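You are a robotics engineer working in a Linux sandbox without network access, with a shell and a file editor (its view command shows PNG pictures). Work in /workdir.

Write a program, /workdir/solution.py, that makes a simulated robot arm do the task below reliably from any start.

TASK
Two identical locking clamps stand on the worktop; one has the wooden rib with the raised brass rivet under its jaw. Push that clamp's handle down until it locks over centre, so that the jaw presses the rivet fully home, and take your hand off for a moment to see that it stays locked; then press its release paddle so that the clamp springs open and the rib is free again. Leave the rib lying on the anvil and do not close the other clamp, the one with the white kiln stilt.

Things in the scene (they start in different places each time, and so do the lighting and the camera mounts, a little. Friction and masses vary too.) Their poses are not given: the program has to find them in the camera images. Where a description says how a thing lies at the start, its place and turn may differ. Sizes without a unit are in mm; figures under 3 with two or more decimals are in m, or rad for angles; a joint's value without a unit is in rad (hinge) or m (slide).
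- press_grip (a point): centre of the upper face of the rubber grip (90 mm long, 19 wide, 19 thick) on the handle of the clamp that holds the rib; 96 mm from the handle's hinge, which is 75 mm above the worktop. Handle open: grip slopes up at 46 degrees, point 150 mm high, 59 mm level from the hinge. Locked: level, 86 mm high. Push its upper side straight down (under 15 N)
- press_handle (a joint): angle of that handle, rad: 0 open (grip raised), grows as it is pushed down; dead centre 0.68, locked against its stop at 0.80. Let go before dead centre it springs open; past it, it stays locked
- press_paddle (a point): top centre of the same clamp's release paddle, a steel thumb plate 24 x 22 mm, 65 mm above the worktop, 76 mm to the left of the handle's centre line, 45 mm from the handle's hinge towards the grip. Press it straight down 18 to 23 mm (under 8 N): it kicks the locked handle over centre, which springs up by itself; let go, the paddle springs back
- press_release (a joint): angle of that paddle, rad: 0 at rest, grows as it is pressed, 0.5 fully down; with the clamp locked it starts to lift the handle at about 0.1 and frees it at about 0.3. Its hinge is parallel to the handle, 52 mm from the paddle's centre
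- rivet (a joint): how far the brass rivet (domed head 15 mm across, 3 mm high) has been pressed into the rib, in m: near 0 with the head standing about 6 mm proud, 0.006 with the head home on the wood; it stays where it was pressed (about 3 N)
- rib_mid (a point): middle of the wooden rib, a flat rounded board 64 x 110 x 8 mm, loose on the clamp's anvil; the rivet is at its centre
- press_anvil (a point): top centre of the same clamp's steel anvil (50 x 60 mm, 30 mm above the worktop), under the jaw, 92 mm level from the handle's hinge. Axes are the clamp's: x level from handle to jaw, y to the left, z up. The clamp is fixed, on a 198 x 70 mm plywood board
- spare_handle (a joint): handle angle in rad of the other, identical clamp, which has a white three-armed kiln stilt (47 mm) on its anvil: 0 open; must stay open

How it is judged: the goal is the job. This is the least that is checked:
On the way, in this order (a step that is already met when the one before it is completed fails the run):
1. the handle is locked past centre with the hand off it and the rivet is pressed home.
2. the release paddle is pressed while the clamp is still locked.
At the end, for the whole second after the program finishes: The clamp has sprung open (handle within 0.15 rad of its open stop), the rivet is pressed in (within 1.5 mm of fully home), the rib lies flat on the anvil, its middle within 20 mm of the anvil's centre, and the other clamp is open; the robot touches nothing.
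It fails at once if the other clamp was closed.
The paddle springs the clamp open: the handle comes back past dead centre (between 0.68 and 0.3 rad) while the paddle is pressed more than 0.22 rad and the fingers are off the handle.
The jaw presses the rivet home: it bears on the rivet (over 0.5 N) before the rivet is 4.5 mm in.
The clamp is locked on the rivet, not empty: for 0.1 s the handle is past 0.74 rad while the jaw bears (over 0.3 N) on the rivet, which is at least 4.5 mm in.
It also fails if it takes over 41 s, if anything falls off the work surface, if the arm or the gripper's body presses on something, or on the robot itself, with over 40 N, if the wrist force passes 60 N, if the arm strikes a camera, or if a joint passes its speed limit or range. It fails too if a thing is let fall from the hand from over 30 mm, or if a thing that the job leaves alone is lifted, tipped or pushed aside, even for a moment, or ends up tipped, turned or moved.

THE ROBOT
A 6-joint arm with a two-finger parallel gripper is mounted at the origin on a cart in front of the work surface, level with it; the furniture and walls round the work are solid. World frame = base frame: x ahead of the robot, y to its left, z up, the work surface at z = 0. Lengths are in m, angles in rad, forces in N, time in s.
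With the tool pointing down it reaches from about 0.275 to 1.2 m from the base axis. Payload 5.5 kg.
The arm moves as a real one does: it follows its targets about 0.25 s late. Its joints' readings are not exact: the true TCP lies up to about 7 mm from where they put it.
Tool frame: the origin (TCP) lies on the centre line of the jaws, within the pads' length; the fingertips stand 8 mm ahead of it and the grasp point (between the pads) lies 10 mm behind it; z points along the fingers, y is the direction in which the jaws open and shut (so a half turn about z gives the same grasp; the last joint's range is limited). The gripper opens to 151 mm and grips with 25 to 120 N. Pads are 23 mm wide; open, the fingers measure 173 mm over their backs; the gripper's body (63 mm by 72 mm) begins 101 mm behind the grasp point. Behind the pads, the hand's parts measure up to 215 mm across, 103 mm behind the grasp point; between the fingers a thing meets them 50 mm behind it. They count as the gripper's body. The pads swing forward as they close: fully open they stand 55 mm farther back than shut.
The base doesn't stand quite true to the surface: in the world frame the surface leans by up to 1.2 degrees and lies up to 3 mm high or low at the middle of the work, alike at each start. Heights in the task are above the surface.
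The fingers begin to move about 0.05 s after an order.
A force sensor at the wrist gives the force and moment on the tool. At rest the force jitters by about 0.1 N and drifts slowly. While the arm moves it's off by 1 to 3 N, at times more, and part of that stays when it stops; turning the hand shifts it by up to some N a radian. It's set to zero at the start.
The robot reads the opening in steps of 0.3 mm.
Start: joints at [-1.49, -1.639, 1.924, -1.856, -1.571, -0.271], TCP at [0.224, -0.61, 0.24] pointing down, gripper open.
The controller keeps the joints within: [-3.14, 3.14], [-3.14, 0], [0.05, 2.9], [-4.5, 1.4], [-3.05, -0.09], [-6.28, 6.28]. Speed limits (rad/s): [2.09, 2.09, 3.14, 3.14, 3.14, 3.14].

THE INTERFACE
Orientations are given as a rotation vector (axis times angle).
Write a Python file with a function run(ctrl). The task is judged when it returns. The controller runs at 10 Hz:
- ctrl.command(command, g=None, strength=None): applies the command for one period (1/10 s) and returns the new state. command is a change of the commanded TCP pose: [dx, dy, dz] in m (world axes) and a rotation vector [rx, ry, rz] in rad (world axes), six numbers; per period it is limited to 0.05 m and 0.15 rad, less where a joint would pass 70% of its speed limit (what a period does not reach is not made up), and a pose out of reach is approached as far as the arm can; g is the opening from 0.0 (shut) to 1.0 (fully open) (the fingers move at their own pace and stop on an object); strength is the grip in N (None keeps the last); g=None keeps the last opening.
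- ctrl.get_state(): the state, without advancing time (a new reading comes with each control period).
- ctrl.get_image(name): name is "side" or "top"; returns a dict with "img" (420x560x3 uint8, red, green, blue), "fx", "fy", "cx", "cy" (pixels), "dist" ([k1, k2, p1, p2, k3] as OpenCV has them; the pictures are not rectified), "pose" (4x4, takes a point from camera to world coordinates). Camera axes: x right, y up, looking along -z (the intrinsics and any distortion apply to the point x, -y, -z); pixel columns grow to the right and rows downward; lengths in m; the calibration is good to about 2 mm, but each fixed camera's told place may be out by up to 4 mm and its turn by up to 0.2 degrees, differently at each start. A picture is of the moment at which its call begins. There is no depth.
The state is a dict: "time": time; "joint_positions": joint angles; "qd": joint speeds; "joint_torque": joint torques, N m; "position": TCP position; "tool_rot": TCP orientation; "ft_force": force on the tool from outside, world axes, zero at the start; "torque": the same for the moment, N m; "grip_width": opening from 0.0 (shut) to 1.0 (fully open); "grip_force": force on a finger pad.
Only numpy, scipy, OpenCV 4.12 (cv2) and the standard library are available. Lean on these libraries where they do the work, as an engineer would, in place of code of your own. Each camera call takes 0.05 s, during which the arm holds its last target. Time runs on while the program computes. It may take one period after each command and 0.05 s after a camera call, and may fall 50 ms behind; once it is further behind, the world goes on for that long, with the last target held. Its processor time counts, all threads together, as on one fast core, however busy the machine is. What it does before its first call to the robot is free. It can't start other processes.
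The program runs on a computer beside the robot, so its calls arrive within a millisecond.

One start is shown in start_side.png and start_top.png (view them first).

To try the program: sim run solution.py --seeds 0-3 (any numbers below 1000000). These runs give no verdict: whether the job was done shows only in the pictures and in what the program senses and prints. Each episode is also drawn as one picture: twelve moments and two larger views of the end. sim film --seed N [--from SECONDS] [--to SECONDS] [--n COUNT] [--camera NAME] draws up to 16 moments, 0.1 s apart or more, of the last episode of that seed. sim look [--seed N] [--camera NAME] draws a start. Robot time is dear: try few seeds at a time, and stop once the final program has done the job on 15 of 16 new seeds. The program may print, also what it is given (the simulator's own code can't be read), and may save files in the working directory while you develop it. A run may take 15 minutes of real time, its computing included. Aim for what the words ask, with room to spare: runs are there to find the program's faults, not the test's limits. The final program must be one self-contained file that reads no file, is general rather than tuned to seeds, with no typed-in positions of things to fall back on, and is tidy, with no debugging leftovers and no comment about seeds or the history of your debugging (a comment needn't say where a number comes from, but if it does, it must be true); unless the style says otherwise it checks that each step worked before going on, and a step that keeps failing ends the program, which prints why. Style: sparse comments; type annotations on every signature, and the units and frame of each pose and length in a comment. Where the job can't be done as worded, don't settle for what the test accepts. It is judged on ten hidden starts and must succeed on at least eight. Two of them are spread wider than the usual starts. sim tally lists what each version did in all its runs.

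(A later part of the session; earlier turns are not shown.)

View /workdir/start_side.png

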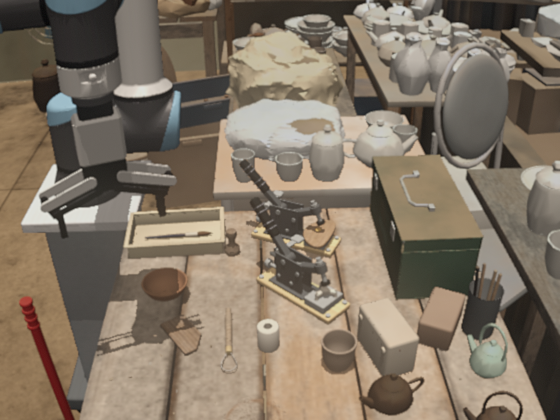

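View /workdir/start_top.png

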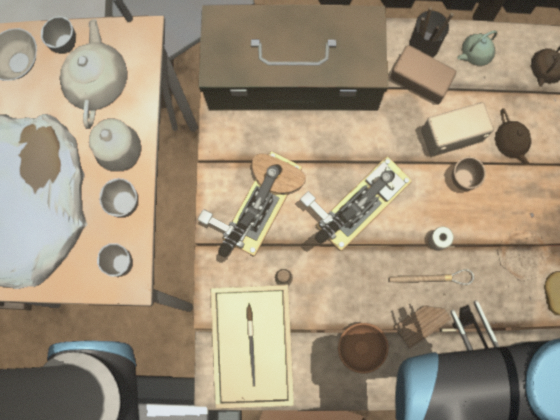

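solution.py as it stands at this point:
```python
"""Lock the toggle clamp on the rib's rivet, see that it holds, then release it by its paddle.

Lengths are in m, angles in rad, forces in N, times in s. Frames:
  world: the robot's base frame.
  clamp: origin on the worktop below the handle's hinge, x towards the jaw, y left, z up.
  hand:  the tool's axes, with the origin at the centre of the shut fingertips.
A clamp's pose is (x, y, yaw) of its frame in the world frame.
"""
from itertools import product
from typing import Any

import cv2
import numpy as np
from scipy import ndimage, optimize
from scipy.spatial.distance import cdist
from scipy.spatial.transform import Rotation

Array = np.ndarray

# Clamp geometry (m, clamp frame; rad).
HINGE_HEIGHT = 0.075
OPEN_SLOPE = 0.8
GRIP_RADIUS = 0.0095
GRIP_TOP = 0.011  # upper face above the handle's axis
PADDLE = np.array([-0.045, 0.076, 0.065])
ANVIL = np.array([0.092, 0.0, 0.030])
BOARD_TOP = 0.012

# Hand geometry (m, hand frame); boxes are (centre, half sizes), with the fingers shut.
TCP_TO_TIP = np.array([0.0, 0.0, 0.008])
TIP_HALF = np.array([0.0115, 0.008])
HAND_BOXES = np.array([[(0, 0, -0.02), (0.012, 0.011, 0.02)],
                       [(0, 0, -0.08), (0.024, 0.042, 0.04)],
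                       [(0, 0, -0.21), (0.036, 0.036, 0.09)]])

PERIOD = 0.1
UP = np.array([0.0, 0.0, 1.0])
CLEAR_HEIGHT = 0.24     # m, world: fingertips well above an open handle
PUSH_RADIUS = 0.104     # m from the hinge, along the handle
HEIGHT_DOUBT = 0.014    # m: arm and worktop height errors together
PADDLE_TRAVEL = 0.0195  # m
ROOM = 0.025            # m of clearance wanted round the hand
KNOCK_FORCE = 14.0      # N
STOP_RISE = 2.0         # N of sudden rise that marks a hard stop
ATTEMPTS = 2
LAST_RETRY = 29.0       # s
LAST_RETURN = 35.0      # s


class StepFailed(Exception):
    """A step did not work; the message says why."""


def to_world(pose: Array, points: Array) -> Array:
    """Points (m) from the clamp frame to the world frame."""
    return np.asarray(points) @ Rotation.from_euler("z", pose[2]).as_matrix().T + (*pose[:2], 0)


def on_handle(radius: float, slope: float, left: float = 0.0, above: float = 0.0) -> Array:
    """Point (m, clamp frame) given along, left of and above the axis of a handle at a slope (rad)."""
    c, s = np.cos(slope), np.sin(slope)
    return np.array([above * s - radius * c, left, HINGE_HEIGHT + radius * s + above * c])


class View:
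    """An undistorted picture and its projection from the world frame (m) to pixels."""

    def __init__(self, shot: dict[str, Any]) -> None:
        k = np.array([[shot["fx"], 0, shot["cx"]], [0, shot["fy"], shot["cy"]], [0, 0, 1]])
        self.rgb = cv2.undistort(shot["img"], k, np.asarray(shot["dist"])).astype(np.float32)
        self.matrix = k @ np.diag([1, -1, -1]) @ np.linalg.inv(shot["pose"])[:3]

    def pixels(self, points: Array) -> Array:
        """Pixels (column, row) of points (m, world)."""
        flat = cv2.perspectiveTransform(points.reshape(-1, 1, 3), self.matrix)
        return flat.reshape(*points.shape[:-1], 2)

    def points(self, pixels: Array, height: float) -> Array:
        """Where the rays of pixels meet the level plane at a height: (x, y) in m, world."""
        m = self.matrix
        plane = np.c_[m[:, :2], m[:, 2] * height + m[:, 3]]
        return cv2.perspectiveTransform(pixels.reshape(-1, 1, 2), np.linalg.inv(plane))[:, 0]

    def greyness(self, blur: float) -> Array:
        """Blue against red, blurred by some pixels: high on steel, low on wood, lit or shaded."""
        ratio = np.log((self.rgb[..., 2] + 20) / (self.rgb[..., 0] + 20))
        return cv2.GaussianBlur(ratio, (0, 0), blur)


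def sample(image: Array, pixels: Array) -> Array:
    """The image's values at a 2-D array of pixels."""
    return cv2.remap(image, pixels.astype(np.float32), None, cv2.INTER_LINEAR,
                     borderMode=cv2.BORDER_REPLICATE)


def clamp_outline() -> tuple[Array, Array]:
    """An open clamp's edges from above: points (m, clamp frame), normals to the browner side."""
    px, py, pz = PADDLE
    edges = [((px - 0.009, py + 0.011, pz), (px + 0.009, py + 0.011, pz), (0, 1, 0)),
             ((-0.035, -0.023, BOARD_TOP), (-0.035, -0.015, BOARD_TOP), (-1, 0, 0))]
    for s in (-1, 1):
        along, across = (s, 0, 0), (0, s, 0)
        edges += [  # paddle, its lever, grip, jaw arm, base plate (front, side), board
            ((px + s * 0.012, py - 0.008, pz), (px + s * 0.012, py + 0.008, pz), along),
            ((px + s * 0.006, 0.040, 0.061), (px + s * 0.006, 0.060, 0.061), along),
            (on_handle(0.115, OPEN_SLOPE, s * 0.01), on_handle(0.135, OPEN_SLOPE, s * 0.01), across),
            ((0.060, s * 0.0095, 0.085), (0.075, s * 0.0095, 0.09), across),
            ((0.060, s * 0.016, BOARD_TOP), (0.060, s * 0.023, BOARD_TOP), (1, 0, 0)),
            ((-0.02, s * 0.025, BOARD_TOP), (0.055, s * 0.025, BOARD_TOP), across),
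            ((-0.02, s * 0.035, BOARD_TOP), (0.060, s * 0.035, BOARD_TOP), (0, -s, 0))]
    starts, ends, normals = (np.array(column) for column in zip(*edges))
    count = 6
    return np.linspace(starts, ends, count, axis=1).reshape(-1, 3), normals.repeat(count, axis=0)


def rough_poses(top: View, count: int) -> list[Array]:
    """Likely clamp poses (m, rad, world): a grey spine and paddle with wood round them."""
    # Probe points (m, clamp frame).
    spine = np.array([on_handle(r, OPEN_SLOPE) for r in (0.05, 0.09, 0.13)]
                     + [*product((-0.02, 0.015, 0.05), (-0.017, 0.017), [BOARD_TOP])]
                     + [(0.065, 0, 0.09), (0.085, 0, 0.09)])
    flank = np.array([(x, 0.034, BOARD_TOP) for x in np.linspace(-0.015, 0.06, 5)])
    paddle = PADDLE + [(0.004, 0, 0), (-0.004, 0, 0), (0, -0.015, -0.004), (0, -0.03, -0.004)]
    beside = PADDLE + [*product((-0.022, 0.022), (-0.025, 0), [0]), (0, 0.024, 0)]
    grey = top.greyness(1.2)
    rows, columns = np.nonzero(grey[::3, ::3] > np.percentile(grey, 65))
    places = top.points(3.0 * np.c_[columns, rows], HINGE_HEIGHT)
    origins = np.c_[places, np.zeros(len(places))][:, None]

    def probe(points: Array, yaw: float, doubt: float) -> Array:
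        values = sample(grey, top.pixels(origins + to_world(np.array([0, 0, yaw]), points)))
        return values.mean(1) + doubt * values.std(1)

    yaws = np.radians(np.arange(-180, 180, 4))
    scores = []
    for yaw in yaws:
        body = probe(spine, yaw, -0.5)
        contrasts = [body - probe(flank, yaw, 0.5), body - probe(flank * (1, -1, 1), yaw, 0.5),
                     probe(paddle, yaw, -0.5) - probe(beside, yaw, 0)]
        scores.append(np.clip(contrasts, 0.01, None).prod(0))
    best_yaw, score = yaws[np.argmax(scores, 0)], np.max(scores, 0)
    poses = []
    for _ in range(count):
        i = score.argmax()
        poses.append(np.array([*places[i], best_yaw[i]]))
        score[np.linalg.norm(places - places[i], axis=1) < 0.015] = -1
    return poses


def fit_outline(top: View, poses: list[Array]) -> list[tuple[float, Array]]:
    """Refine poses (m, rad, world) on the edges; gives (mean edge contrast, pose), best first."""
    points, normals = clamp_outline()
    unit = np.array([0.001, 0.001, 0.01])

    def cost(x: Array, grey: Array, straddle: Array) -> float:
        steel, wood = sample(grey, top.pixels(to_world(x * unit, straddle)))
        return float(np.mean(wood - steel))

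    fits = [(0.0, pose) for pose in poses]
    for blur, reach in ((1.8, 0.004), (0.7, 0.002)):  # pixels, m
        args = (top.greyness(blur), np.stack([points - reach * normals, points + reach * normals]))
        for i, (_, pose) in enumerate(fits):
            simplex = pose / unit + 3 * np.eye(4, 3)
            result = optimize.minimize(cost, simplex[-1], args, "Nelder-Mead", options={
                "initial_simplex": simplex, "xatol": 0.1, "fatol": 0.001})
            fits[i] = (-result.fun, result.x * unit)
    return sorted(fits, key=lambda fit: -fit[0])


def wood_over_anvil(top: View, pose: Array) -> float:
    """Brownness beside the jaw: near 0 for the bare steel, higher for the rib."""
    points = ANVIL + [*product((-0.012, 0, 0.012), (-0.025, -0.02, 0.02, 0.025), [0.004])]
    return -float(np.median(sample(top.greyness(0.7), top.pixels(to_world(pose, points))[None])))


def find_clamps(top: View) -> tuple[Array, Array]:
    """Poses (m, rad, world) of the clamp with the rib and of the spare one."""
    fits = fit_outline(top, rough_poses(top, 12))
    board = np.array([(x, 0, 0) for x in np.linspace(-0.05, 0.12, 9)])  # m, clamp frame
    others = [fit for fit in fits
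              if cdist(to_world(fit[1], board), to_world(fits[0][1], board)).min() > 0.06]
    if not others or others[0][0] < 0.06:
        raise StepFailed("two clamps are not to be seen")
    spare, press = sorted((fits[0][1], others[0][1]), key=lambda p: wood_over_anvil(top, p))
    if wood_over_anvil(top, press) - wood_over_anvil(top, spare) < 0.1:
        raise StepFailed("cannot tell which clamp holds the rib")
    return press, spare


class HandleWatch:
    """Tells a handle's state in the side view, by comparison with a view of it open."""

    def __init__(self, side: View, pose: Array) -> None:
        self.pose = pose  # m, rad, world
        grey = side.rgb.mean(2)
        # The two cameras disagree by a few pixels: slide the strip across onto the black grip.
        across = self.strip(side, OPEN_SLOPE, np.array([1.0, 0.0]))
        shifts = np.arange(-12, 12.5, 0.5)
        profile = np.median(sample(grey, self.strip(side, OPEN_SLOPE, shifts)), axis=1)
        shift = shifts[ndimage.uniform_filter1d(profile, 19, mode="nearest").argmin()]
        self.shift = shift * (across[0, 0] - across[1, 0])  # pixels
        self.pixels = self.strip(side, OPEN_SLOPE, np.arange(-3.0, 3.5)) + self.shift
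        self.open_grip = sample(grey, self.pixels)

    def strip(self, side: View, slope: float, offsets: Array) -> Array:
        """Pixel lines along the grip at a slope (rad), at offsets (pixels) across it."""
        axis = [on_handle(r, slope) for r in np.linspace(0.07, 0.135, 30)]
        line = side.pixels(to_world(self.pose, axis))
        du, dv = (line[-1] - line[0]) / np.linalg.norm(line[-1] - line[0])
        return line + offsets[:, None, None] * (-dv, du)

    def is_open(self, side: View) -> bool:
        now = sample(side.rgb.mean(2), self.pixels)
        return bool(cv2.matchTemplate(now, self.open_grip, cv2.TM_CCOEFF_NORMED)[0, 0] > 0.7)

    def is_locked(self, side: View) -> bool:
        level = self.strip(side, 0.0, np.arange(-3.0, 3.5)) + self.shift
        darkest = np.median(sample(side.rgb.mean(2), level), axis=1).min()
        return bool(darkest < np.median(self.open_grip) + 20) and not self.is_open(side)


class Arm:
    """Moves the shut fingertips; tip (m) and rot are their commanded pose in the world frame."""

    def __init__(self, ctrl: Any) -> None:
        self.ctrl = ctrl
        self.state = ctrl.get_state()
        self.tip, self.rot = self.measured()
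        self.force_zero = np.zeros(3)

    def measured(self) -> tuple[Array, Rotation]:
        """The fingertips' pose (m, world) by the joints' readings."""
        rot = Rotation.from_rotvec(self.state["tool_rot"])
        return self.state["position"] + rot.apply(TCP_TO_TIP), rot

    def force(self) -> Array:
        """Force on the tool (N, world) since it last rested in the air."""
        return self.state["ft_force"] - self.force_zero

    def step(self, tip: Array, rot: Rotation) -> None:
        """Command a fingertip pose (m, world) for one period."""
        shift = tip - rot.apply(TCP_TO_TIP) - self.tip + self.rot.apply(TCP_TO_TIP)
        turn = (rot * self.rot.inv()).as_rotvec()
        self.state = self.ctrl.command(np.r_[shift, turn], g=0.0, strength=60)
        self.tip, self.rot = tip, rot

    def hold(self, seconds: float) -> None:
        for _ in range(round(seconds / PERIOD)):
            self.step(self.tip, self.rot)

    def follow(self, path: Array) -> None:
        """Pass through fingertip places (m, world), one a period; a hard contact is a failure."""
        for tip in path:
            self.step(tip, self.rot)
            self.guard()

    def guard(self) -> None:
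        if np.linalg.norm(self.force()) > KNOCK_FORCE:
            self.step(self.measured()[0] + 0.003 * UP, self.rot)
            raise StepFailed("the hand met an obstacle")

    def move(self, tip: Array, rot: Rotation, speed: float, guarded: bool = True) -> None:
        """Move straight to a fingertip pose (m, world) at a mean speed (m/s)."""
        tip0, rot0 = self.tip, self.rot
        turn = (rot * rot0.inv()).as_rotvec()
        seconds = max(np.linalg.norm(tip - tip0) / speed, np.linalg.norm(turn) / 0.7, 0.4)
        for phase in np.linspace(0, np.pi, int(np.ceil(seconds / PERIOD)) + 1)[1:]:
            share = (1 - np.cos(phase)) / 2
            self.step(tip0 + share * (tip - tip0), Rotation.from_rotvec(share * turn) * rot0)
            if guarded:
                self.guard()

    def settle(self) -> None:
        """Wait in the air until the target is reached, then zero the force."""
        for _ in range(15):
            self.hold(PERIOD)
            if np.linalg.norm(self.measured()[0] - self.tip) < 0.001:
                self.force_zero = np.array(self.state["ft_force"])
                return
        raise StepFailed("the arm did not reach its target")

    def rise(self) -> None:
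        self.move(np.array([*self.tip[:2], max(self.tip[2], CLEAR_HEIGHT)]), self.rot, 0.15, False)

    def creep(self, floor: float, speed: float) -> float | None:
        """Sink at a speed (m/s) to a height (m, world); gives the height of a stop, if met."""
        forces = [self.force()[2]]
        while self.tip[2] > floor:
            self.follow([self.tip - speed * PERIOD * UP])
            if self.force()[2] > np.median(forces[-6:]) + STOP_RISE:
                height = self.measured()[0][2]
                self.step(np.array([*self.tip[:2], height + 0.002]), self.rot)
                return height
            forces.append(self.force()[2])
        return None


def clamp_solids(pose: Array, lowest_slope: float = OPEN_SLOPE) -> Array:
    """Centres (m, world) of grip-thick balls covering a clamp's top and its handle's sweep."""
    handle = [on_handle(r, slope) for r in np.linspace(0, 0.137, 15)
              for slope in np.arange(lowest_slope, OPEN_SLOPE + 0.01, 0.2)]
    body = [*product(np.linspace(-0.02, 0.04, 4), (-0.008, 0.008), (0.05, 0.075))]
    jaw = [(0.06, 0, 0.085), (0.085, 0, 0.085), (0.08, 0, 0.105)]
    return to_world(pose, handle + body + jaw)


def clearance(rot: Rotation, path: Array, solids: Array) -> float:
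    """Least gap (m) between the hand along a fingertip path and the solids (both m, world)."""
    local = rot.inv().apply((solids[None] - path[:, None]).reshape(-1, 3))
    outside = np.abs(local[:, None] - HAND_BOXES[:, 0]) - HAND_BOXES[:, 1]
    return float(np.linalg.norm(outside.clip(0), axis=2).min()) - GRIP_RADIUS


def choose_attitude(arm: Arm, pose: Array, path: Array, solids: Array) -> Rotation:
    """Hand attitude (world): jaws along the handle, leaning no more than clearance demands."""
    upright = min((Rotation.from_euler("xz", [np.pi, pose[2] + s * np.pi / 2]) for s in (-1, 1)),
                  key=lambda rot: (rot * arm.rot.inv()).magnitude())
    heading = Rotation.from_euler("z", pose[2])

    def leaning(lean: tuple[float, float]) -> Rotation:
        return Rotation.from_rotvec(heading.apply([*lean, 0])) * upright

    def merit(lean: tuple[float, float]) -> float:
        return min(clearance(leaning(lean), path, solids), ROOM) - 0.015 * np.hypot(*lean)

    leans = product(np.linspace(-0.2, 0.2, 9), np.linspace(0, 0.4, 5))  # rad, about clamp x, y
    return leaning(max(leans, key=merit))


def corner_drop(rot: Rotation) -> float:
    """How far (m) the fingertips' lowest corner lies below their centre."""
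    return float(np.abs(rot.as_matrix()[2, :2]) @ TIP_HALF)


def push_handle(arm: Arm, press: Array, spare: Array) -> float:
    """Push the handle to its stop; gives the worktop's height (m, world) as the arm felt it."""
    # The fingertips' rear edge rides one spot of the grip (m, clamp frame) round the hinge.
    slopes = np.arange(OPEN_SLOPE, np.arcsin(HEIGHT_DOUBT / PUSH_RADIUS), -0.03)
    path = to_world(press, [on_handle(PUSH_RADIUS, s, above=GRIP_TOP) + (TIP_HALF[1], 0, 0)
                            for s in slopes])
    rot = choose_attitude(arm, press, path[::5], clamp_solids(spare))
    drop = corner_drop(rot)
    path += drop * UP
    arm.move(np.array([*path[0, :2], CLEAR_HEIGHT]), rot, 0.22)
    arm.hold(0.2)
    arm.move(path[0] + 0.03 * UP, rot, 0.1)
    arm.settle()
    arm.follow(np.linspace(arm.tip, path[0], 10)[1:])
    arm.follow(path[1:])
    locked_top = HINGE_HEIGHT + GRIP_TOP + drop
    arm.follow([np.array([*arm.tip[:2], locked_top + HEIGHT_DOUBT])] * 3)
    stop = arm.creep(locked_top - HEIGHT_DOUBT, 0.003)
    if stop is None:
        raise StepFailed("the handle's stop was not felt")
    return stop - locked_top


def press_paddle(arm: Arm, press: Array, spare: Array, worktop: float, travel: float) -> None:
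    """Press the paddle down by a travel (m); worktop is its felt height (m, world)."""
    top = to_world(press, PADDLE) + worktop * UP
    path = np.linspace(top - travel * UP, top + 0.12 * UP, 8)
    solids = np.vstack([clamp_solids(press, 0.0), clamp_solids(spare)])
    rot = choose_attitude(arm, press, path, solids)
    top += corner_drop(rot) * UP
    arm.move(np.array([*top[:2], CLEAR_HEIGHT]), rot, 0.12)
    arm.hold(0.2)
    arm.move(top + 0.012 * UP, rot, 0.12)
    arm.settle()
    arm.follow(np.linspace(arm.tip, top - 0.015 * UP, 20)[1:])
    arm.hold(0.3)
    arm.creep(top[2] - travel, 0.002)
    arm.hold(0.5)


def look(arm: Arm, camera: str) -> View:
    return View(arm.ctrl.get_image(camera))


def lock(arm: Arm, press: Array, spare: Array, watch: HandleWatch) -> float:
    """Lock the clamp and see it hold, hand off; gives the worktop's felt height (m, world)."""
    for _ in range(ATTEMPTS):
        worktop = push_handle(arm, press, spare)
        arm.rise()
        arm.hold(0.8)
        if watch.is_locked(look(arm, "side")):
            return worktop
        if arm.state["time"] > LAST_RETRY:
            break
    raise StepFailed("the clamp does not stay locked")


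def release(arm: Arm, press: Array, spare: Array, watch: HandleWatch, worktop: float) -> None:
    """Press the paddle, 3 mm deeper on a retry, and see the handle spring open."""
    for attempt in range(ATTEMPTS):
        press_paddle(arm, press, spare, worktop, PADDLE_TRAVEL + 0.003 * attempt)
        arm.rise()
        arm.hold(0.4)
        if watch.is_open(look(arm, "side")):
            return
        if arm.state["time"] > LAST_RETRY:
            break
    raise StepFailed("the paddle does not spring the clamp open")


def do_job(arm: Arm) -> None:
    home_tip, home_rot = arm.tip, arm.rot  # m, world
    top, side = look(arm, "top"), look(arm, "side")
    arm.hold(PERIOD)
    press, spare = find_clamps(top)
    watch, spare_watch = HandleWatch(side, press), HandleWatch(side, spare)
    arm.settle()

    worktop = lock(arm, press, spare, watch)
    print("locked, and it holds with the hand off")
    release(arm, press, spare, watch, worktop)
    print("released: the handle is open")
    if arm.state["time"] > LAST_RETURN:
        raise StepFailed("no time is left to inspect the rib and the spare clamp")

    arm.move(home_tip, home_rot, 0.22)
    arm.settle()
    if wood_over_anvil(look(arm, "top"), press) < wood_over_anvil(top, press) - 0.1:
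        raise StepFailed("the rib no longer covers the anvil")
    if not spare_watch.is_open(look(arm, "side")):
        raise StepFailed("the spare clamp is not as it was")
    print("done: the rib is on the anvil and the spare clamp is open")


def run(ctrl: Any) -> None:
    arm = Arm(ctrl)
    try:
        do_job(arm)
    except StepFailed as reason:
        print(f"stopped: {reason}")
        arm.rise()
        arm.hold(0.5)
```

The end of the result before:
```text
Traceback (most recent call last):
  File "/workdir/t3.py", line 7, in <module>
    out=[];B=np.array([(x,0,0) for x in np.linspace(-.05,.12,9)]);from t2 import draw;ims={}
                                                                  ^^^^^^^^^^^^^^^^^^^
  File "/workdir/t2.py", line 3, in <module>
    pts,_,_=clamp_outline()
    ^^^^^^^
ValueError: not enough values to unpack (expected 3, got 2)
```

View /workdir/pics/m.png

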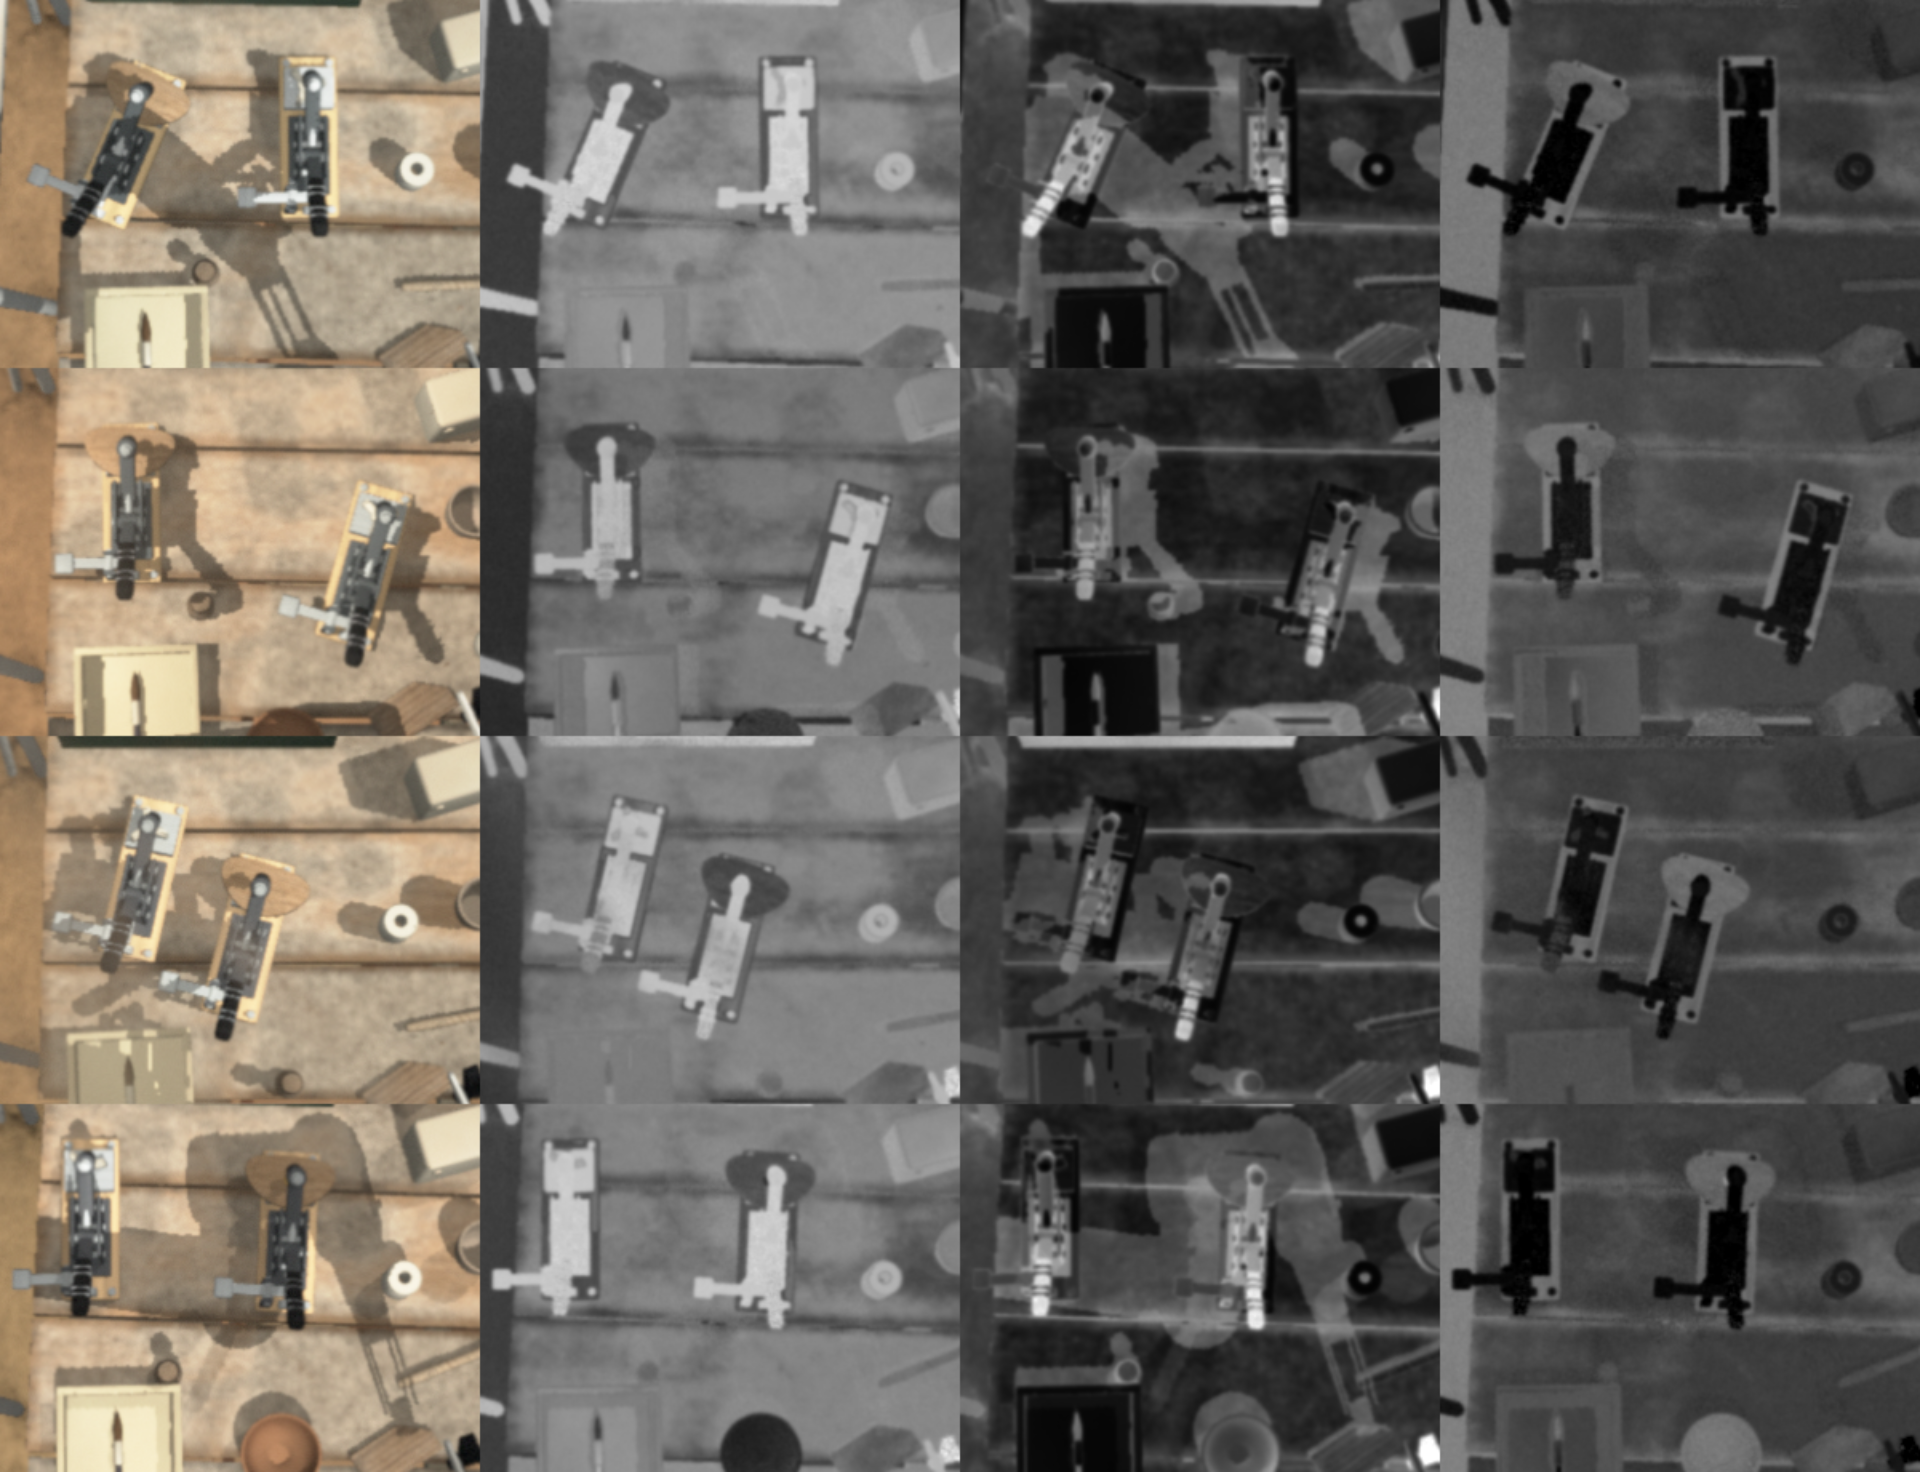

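```bash
cd /workdir; sed -i 's/pts,_,_=/pts,_=/' t2.py; python3 t3.py
```

```text
[[ 160  167   83   74  491 -193   -2  456 -488    4   37    1   31   31    0  261]
 [ 177  134   95   76  453 -362  -15  527 -238  -12   42    4   13   25   13   94]
 [ 222  118   92   69  455 -423   -3  543 -268  -14   38    2   31   31    0  145]
 [ 169  117   87   62  506 -194   -9  566 -338   -3   45    6   31   31    0  112]
 [ 231  117   93   67  446 -398  -19  543 -295  -26   38    3   19   25    3  104]
 [ 206  123   91   64  495 -266  -23  427 -425    3   40    4   31   31    0  148]
 [ 128  136  104   76  516 -351  -31  579 -231  -32   38    0   18   22    3   98]
 [ 183  141  111   82  453 -485  -33  560 -282  -11   41    6   31   31    0  150]
 [ 144  141  103   72  514 -214  -13  501 -467  -16   41    2   31   31    0  202]
 [ 116  134   93   61  504 -232    0  503 -449    1   41    4   31   31    0  177]
 [ 257  131  115   82  458 -402    0  505 -273  -16   41    4   31   31    0  116]
 [ 102  134  116   83  484 -530  -22  533 -283  -18   36    0   31   31    0  196]]
[[ 119  152  147   78  461 -320    0  533 -197    2   37    0   -1   19   21   88]
 [ 128  136  104   76  516 -351  -31  579 -231  -32   38    0   18   22    3   98]
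 [ 142  171  138   72  472 -322  -30  536 -203  -29   43    1   14   21    8   94]
 [ 147  169  160   60  471 -294  -13  554 -178   -7   43    2    1   21   21   85]
 [ 158  145  115   59  502 -406  -14  545 -293  -15   37    1    0   13    9   83]
 [ 220  152  157   67  554 -337    1  550 -199   -3   43    2   22   24    3  103]
 [ 224  142  143   58  462 -331  -31  547 -208   -7   44    6  -10   15   26   73]]
[ 100  109   83   32  394 -536  -34  391 -549  -64   33   -6  -10   13    0   55]
[ 259  224  202   88  573 -178    3  579 -158   13   47   10   31   31   26  281]
[160 169 206 222 116 231 177 197 214 121 193 185]
```

View /workdir/pics/m.png

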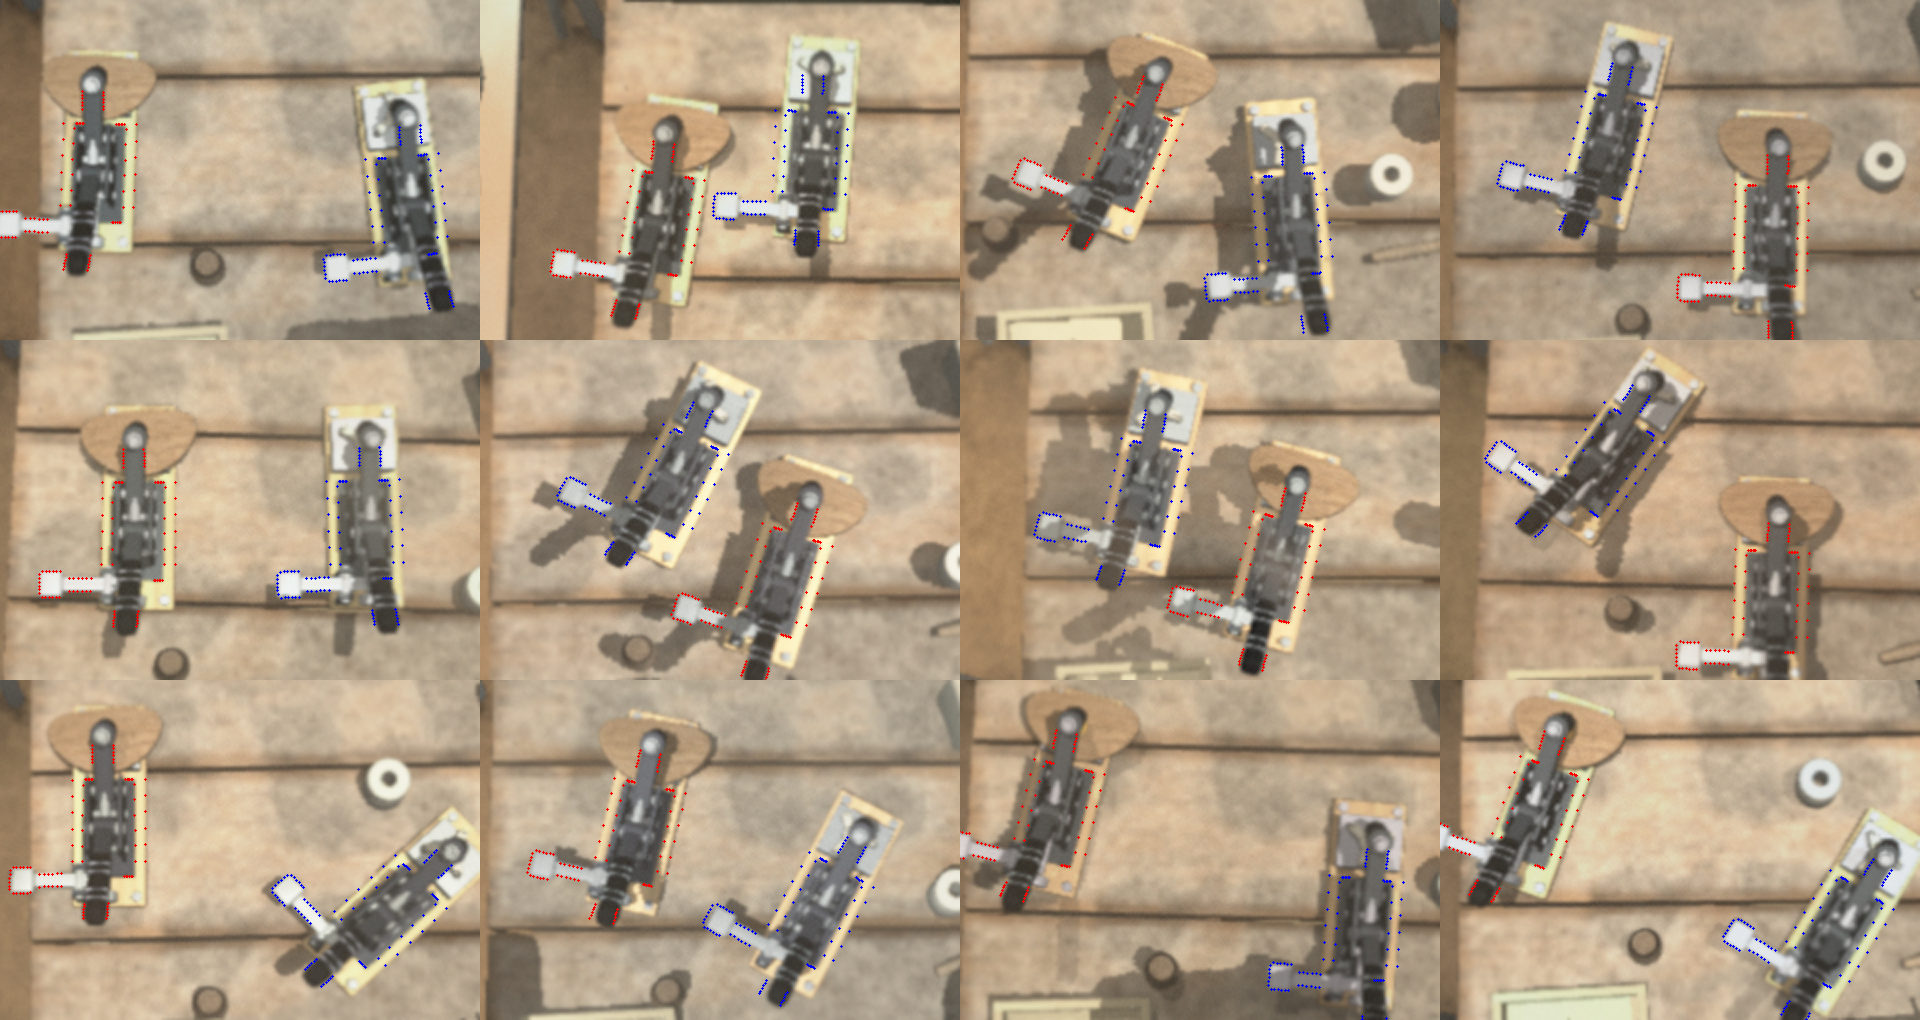

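```bash
cd /workdir; python3 - <<'E'
s=open('solution.py').read()
s=s.replace("float(np.mean(wood - steel))","float(np.mean(np.tanh((wood - steel) / 0.15)))").replace("gives (mean edge contrast, pose), best first","gives (match from 0 to 1, pose), best first").replace("others[0][0] < 0.06","others[0][0] < 0.3")
open('solution.py','w').write(s)
E
python3 t3.py
cat > wrap.py <<'E'
import pickle, time, numpy as np
src=open('/workdir/solution.py').read(); S={'__name__':'sol'}; exec(compile(src,'solution','exec'),S)
class Rec:
    def __init__(s,c): s.c=c; s.log=[]; s.pics=[]; s.ev=[]
    def get_state(s): return s.c.get_state()
    def command(s,*a,**k): r=s.c.command(*a,**k); s.log.append(r); return r
    def get_image(s,n): r=s.c.get_image(n); s.pics.append((n,s.c.get_state(),r)); return r
def run(ctrl):
    r=Rec(ctrl)
    def spy(name):
        f=S[name]
        def g(*a):
            t=ctrl.get_state()['time']; o=f(*a); r.ev.append((name,t,ctrl.get_state()['time'],o)); return o
        S[name]=g
    for n in ('find_clamps','push_handle','press_paddle','choose_attitude'): spy(n)
    try: S['run'](r)
    finally:
        f=f'/workdir/data/r_{time.time_ns()}.pkl'; pickle.dump((r.log,r.pics,r.ev),open(f,'wb')); print(f)
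E
cat > rep.py <<'E'
import sys,re,pickle,os
from solution import *
np.set_printoptions(suppress=True,precision=1,linewidth=170)
txt=open('out.txt').read(); rows=[]
for seed,f in re.findall(r'seed (\d+): .*?(/workdir/data/r_\d+.pkl)',txt,re.S):
    log,pics,ev=pickle.load(open(f,'rb')); os.system(f'cp {f} data/run{seed}.pkl')
    p,q=ev[0][3]; T=np.array([s['time'] for s in log]); F=np.array([s['ft_force'] for s in log]); Z=np.array([s['position'][2] for s in log])
    print('seed',seed,p.round(3))
    for n,a,b,o in ev[1:]:
        if n=='choose_attitude': print('  lean',round(np.degrees(np.arccos(min(1,-o.as_matrix()[2,2]))),1),end=' '); continue
        m=(T>a)&(T<=b+.21); print(n,round(a,1),round(b,1),None if o is None else round(o*1e3,1),'peakF',np.linalg.norm(F[m],axis=1).max().round(1),'minz',(Z[m].min()*1e3).round(1))
    sides=[View(x[2]) for x in pics if x[0]=='side']; w=HandleWatch(sides[0],p); w2=HandleWatch(sides[0],q)
    ncc=lambda w,v: round(float(cv2.matchTemplate(sample(v.rgb.mean(2),w.pixels),w.open_grip,cv2.TM_CCOEFF_NORMED)[0,0]),2)
    print('  ncc',[ncc(w,v) for v in sides[1:]],'spare',ncc(w2,sides[-1]),'dark',[round(float(np.median(sample(v.rgb.mean(2),w.strip(v,0.,np.arange(-3,3.5))+w.shift),axis=1).min()-np.median(w.open_grip))) for v in sides])
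    c=sides[0].pixels(to_world(p,[[0,0,.09]]))[0].astype(int)
    rows.append(np.hstack([cv2.resize(v.rgb[c[1]-60:c[1]+50,c[0]-85:c[0]+80,::-1].astype(np.uint8),None,fx=3,fy=3,interpolation=cv2.INTER_CUBIC) for v in (sides[0],sides[min(1,len(sides)-1)],sides[-1])]))
    cv2.putText(rows[-1],seed,(5,25),0,.8,(0,0,255),2)
for i in range(0,len(rows),4): cv2.imwrite(f'pics/rep{i//4}.png',np.vstack(rows[i:i+4]))
E
sim run wrap.py --seeds 1,9,224,158 > out.txt; cat out.txt; python3 rep.py
```

```text
[[ 160  716  438  232  491 -193   -2  456 -488    4   37    1   31   31    0  261]
 [ 169  541  432  205  506 -194   -9  566 -338   -3   45    8   31   31    0  112]
 [ 116  665  487  242  504 -231    0  503 -448    1   42    4   31   31    0  176]
 [ 128  635  493  241  516 -351  -30  580 -231  -32   38    2   17   22    3   98]
 [ 206  619  489  229  495 -266  -23  428 -425    4   40    3   31   31    0  148]
 [ 177  672  518  248  453 -361  -15  527 -238  -13   42    4   13   25   13   94]
 [ 121  595  519  244  533 -254  -13  455 -420  -29   36    1   31   31    0  112]
 [ 231  586  496  219  446 -398  -19  543 -295  -26   38    3   18   24    3  103]
 [ 222  598  502  219  455 -423   -2  543 -268  -14   38    2   31   31    0  144]
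 [ 190  610  543  256  516 -186  -12  431 -458  -63   43   -2   31   31    0  166]
 [ 228  769  545  256  521 -245  -25  427 -508  -11   41    3   31   31    0  254]
 [ 229  666  551  256  454 -451   -7  565 -246  -39   43    8   31   31    0  226]]
[[ 119  699  658  262  462 -320    0  533 -197    2   37    0   -1   19   21   88]
 [ 128  635  493  241  516 -351  -30  580 -231  -32   38    2   17   22    3   98]
 [ 142  741  594  246  472 -322  -29  537 -203  -29   43    1   14   21    8   94]
 [ 147  734  655  239  471 -294  -13  553 -178   -7   42    2    0   21   21   84]
 [ 158  712  590  218  502 -407  -14  545 -293  -15   37    1    0   13    9   83]
 [ 220  729  632  233  554 -336    1  550 -199   -3   43    2   21   24    3  102]
 [ 224  670  576  217  461 -331  -31  547 -208   -7   44    6  -10   15   26   72]
 [ 231  586  496  219  446 -398  -19  543 -295  -26   38    3   18   24    3  103]
 [ 242  727  556  252  540 -443  -27  571 -290  -41   41    1   24   24    0  118]]
[ 100  541  432  162  394 -536  -34  391 -549  -63   33   -6  -10   13    0   54]
[ 259  850  732  283  574 -179    3  580 -158   13   47   10   31   31   26  280]
[169 160 116 206 197 128 231 222 125 177 121 193]
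seed 1: ran (26.8 s, 0.8 s of it while the program computed)
  peaks (forces smoothed over 0.04 s; joint_speed as a share of its limit): {'wrist_N': 7.85, 'joint_speed': 0.26}
  printed:
    locked, and it holds with the hand off
    released: the handle is open
    done: the rib is on the anvil and the spare clamp is open
    /workdir/data/r_1799220548751812219.pkl
seed 9: ran (25.71 s, 0.81 s of it while the program computed)
  peaks (forces smoothed over 0.04 s; joint_speed as a share of its limit): {'wrist_N': 6.46, 'joint_speed': 0.34}
  printed:
    locked, and it holds with the hand off
    released: the handle is open
    done: the rib is on the anvil and the spare clamp is open
    /workdir/data/r_1799220550156139996.pkl
seed 224: ran (26.97 s, 0.87 s of it while the program computed)
  peaks (forces smoothed over 0.04 s; joint_speed as a share of its limit): {'wrist_N': 6.26, 'joint_speed': 0.38}
  printed:
    locked, and it holds with the hand off
    released: the handle is open
    done: the rib is on the anvil and the spare clamp is open
    /workdir/data/r_1799220547650059325.pkl
seed 158: ran (26.52 s, 0.82 s of it while the program computed)
  peaks (forces smoothed over 0.04 s; joint_speed as a share of its limit): {'wrist_N': 9.72, 'joint_speed': 0.33}
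  printed:
    locked, and it holds with the hand off
    released: the handle is open
    done: the rib is on the anvil and the spare clamp is open
    /workdir/data/r_1799220551285138658.pkl
seed 1 drawn, picture: /workdir/pics/film_23_1.png
seed 9 drawn, picture: /workdir/pics/film_23_9.png
seed 158 drawn, picture: /workdir/pics/film_23_158.png
seed 224 drawn, picture: /workdir/pics/film_23_224.png
4 run
seed 1 [ 0.5 -0.3  0. ]
  lean 0.0 push_handle 1.1 11.5 3.2 peakF 7.8 minz 97.1
  lean 5.7 press_paddle 13.3 21.1 None peakF 3.9 minz 57.9
  ncc [0.26, 1.0, 1.0] spare 1.0 dark [106, -2, 48, 106]
seed 9 [ 0.4 -0.5 -0.1]
  lean 0.0 push_handle 1.1 11.1 2.2 peakF 6.4 minz 96.2
  lean 0.0 press_paddle 13.0 20.8 None peakF 3.5 minz 55.9
  ncc [0.37, 1.0, 1.0] spare 1.0 dark [108, -10, 87, 108]
seed 224 [ 0.5 -0.3 -0.5]
  lean 0.0 push_handle 1.2 11.7 3.1 peakF 6.3 minz 97.0
  lean 20.7 press_paddle 13.5 21.2 None peakF 4.6 minz 60.7
  ncc [-0.08, 0.91, 1.0] spare 1.0 dark [101, -7, 96, 101]
seed 158 [ 0.5 -0.4 -0.2]
  lean 0.0 push_handle 1.1 11.4 2.9 peakF 10.0 minz 96.9
  lean 5.7 press_paddle 13.3 21.1 None peakF 6.0 minz 57.9
  ncc [0.13, 1.0, 1.0] spare 1.0 dark [103, -7, 42, 103]
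```

View /workdir/pics/rep0.png

```bash
cd /workdir; sim film --seed 224 --from 15 --to 22.5 --n 8 --camera side
python3 - <<'E'
import pickle,numpy as np
from solution import *
np.set_printoptions(suppress=True,precision=1,linewidth=170)
for s in (1,9,224,158):
    log,pics,ev=pickle.load(open(f'data/run{s}.pkl','rb')); p=ev[0][3][0]; Ri=Rotation.from_euler('z',-p[2])
    a,b=[e for e in ev if e[0]=='press_paddle'][0][1:3]
    L=[x for x in log if b-5.4<x['time']<b][::3]
    print(s); print(np.array([[x['position'][2]*1e3,*Ri.apply(x['ft_force']-L[0]['ft_force'])] for x in L]).T)
    b=[e for e in ev if e[0]=='push_handle'][0][2]; L=[x for x in log if b-.75<x['time']<b+.15]
    for x in L[-4:]: 
        f=Ri.apply(x['ft_force']-np.mean([y['ft_force'] for y in L[:4]],0)); m=Ri.apply(x['torque']-np.mean([y['torque'] for y in L[:4]],0)); print('  ',f,m*1e3)
E
```

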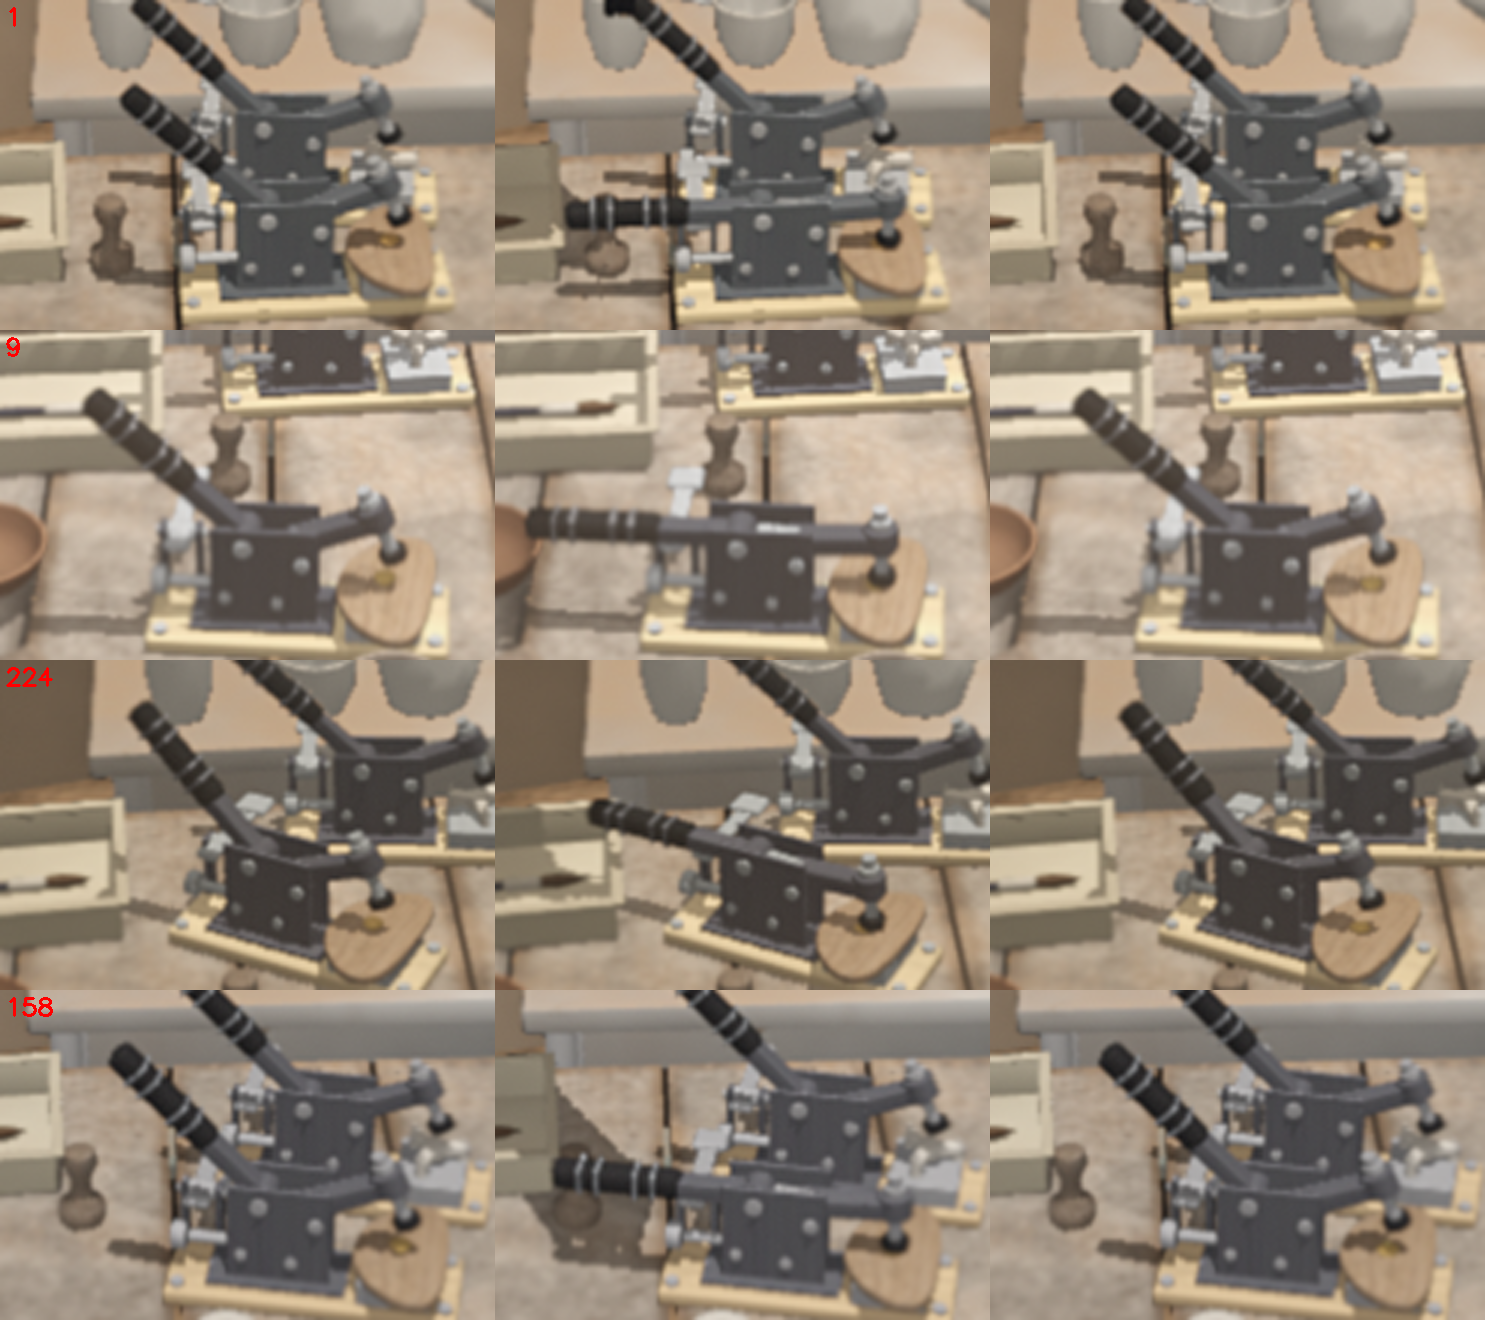

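```text
picture: /workdir/pics/part_0_224.png
1
[[103.7  91.1  89.   85.5  81.3  77.   72.8  68.5  64.3  62.6  62.1  61.5  60.9  60.3  59.7  59.2  58.6  58. ]
 [  0.   -0.4  -0.2  -0.1  -0.1   0.    0.3   0.9   0.8   0.3   0.5   0.5   0.5   0.4   0.3   0.3   0.3   0.1]
 [  0.   -1.3  -1.4  -1.   -1.2  -0.3   1.3   1.9   0.   -0.9  -1.4  -1.7  -2.1  -2.4  -2.4  -2.3  -2.4  -2.5]
 [  0.    1.5   2.    2.1   2.3   2.3   3.3   4.    3.3   3.7   3.8   3.6   3.7   3.9   3.8   3.8   3.7   3.9]]
   [-0.1  0.  -0.2] [10.1 -2.2  2.1]
   [-0.8  1.7  4.9] [701.3 388.7   1.4]
   [-1.7  2.7  6.8] [1132.   702.7    1. ]
   [-0.3  0.1 -0.6] [14.7 -3.2  1.4]
9
[[101.9  89.   86.9  83.4  79.2  75.   70.7  66.4  62.3  60.5  60.   59.4  58.9  58.3  57.8  57.1  56.5  56. ]
 [  0.   -0.5  -0.3  -0.6  -0.6  -0.6  -0.4  -0.5  -0.1  -0.5  -0.7  -0.6  -0.6  -0.4  -0.5  -0.5  -0.5  -0.6]
 [  0.    0.2   0.1  -0.   -0.6   0.5   2.    2.6   0.9   0.4   0.3  -0.1  -0.4  -0.9  -1.1  -0.7  -1.   -0.9]
 [  0.    1.7   1.7   1.6   1.2   2.4   3.7   4.3   3.8   3.6   3.7   3.5   4.    3.7   3.8   3.9   3.6   3.9]]
   [ 0.2 -0.2  0.2] [1.8 4.8 5.8]
   [-0.6  1.5  3.7] [526.1 178.   10.5]
   [-1.1  2.8  5.9] [994.7 444.7   6.1]
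   [ 0.  -0.  -0.4] [ 9.9 -4.  10.8]
224
[[108.3  94.2  91.9  88.3  84.1  79.9  75.8  71.5  67.2  65.5  64.9  64.3  63.7  63.2  62.5  62.   61.4  60.8]
 [  0.   -0.1   0.8   0.7   0.6   0.6   0.9   1.3   1.5   1.    1.    0.8   0.7   0.9   0.7   0.8   0.9   0.9]
 [  0.    0.4   0.2   0.1   0.1   1.4   2.3   3.3   2.4   1.2   0.7   0.3   0.1  -0.3  -0.8  -1.   -0.8  -0.5]
 [  0.    0.5   1.    1.2   1.1   2.5   3.4   2.8   2.3   2.7   2.5   2.7   2.9   2.8   3.1   3.2   3.7   3.5]]
   [0.1 0.  0.1] [4.4 1.4 1.6]
   [-0.7  0.6  3.3] [212.  365.4   5.2]
   [-2.4  1.2  6. ] [455.1 990.4   9.5]
   [ 0.  -0.2 -0.2] [ 8.9  1.2 -4.3]
158
[[103.5  90.8  88.7  85.2  81.   76.8  72.6  68.3  64.2  62.4  61.9  61.3  60.8  60.2  59.6  59.1  58.5  58. ]
 [  0.    0.   -0.2  -0.5  -0.4  -0.8  -0.4  -1.   -0.5  -0.2  -0.6  -0.2  -0.4  -0.5  -0.9  -1.1  -1.4  -1.4]
 [  0.   -0.1   0.1   0.2  -0.6   0.6   2.4   1.8   0.1  -0.7  -1.   -1.3  -1.9  -2.6  -2.9  -3.   -3.8  -4.2]
 [  0.   -0.9  -0.7  -0.7  -0.8   0.6   1.7   1.3   1.2   1.5   1.4   1.6   1.6   2.    2.5   2.4   2.7   2.9]]
   [-0.3  0.   1.6] [124.4   9.7   8.6]
   [-2.1  1.9  6.9] [895.9 739.8   9.9]
   [-3.1  2.8  8.4] [1230.8 1094.8   14.9]
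   [ 0.  -0.3 -0.5] [ 3.7  7.7 -7.7]
```

View /workdir/pics/part_0_224.png

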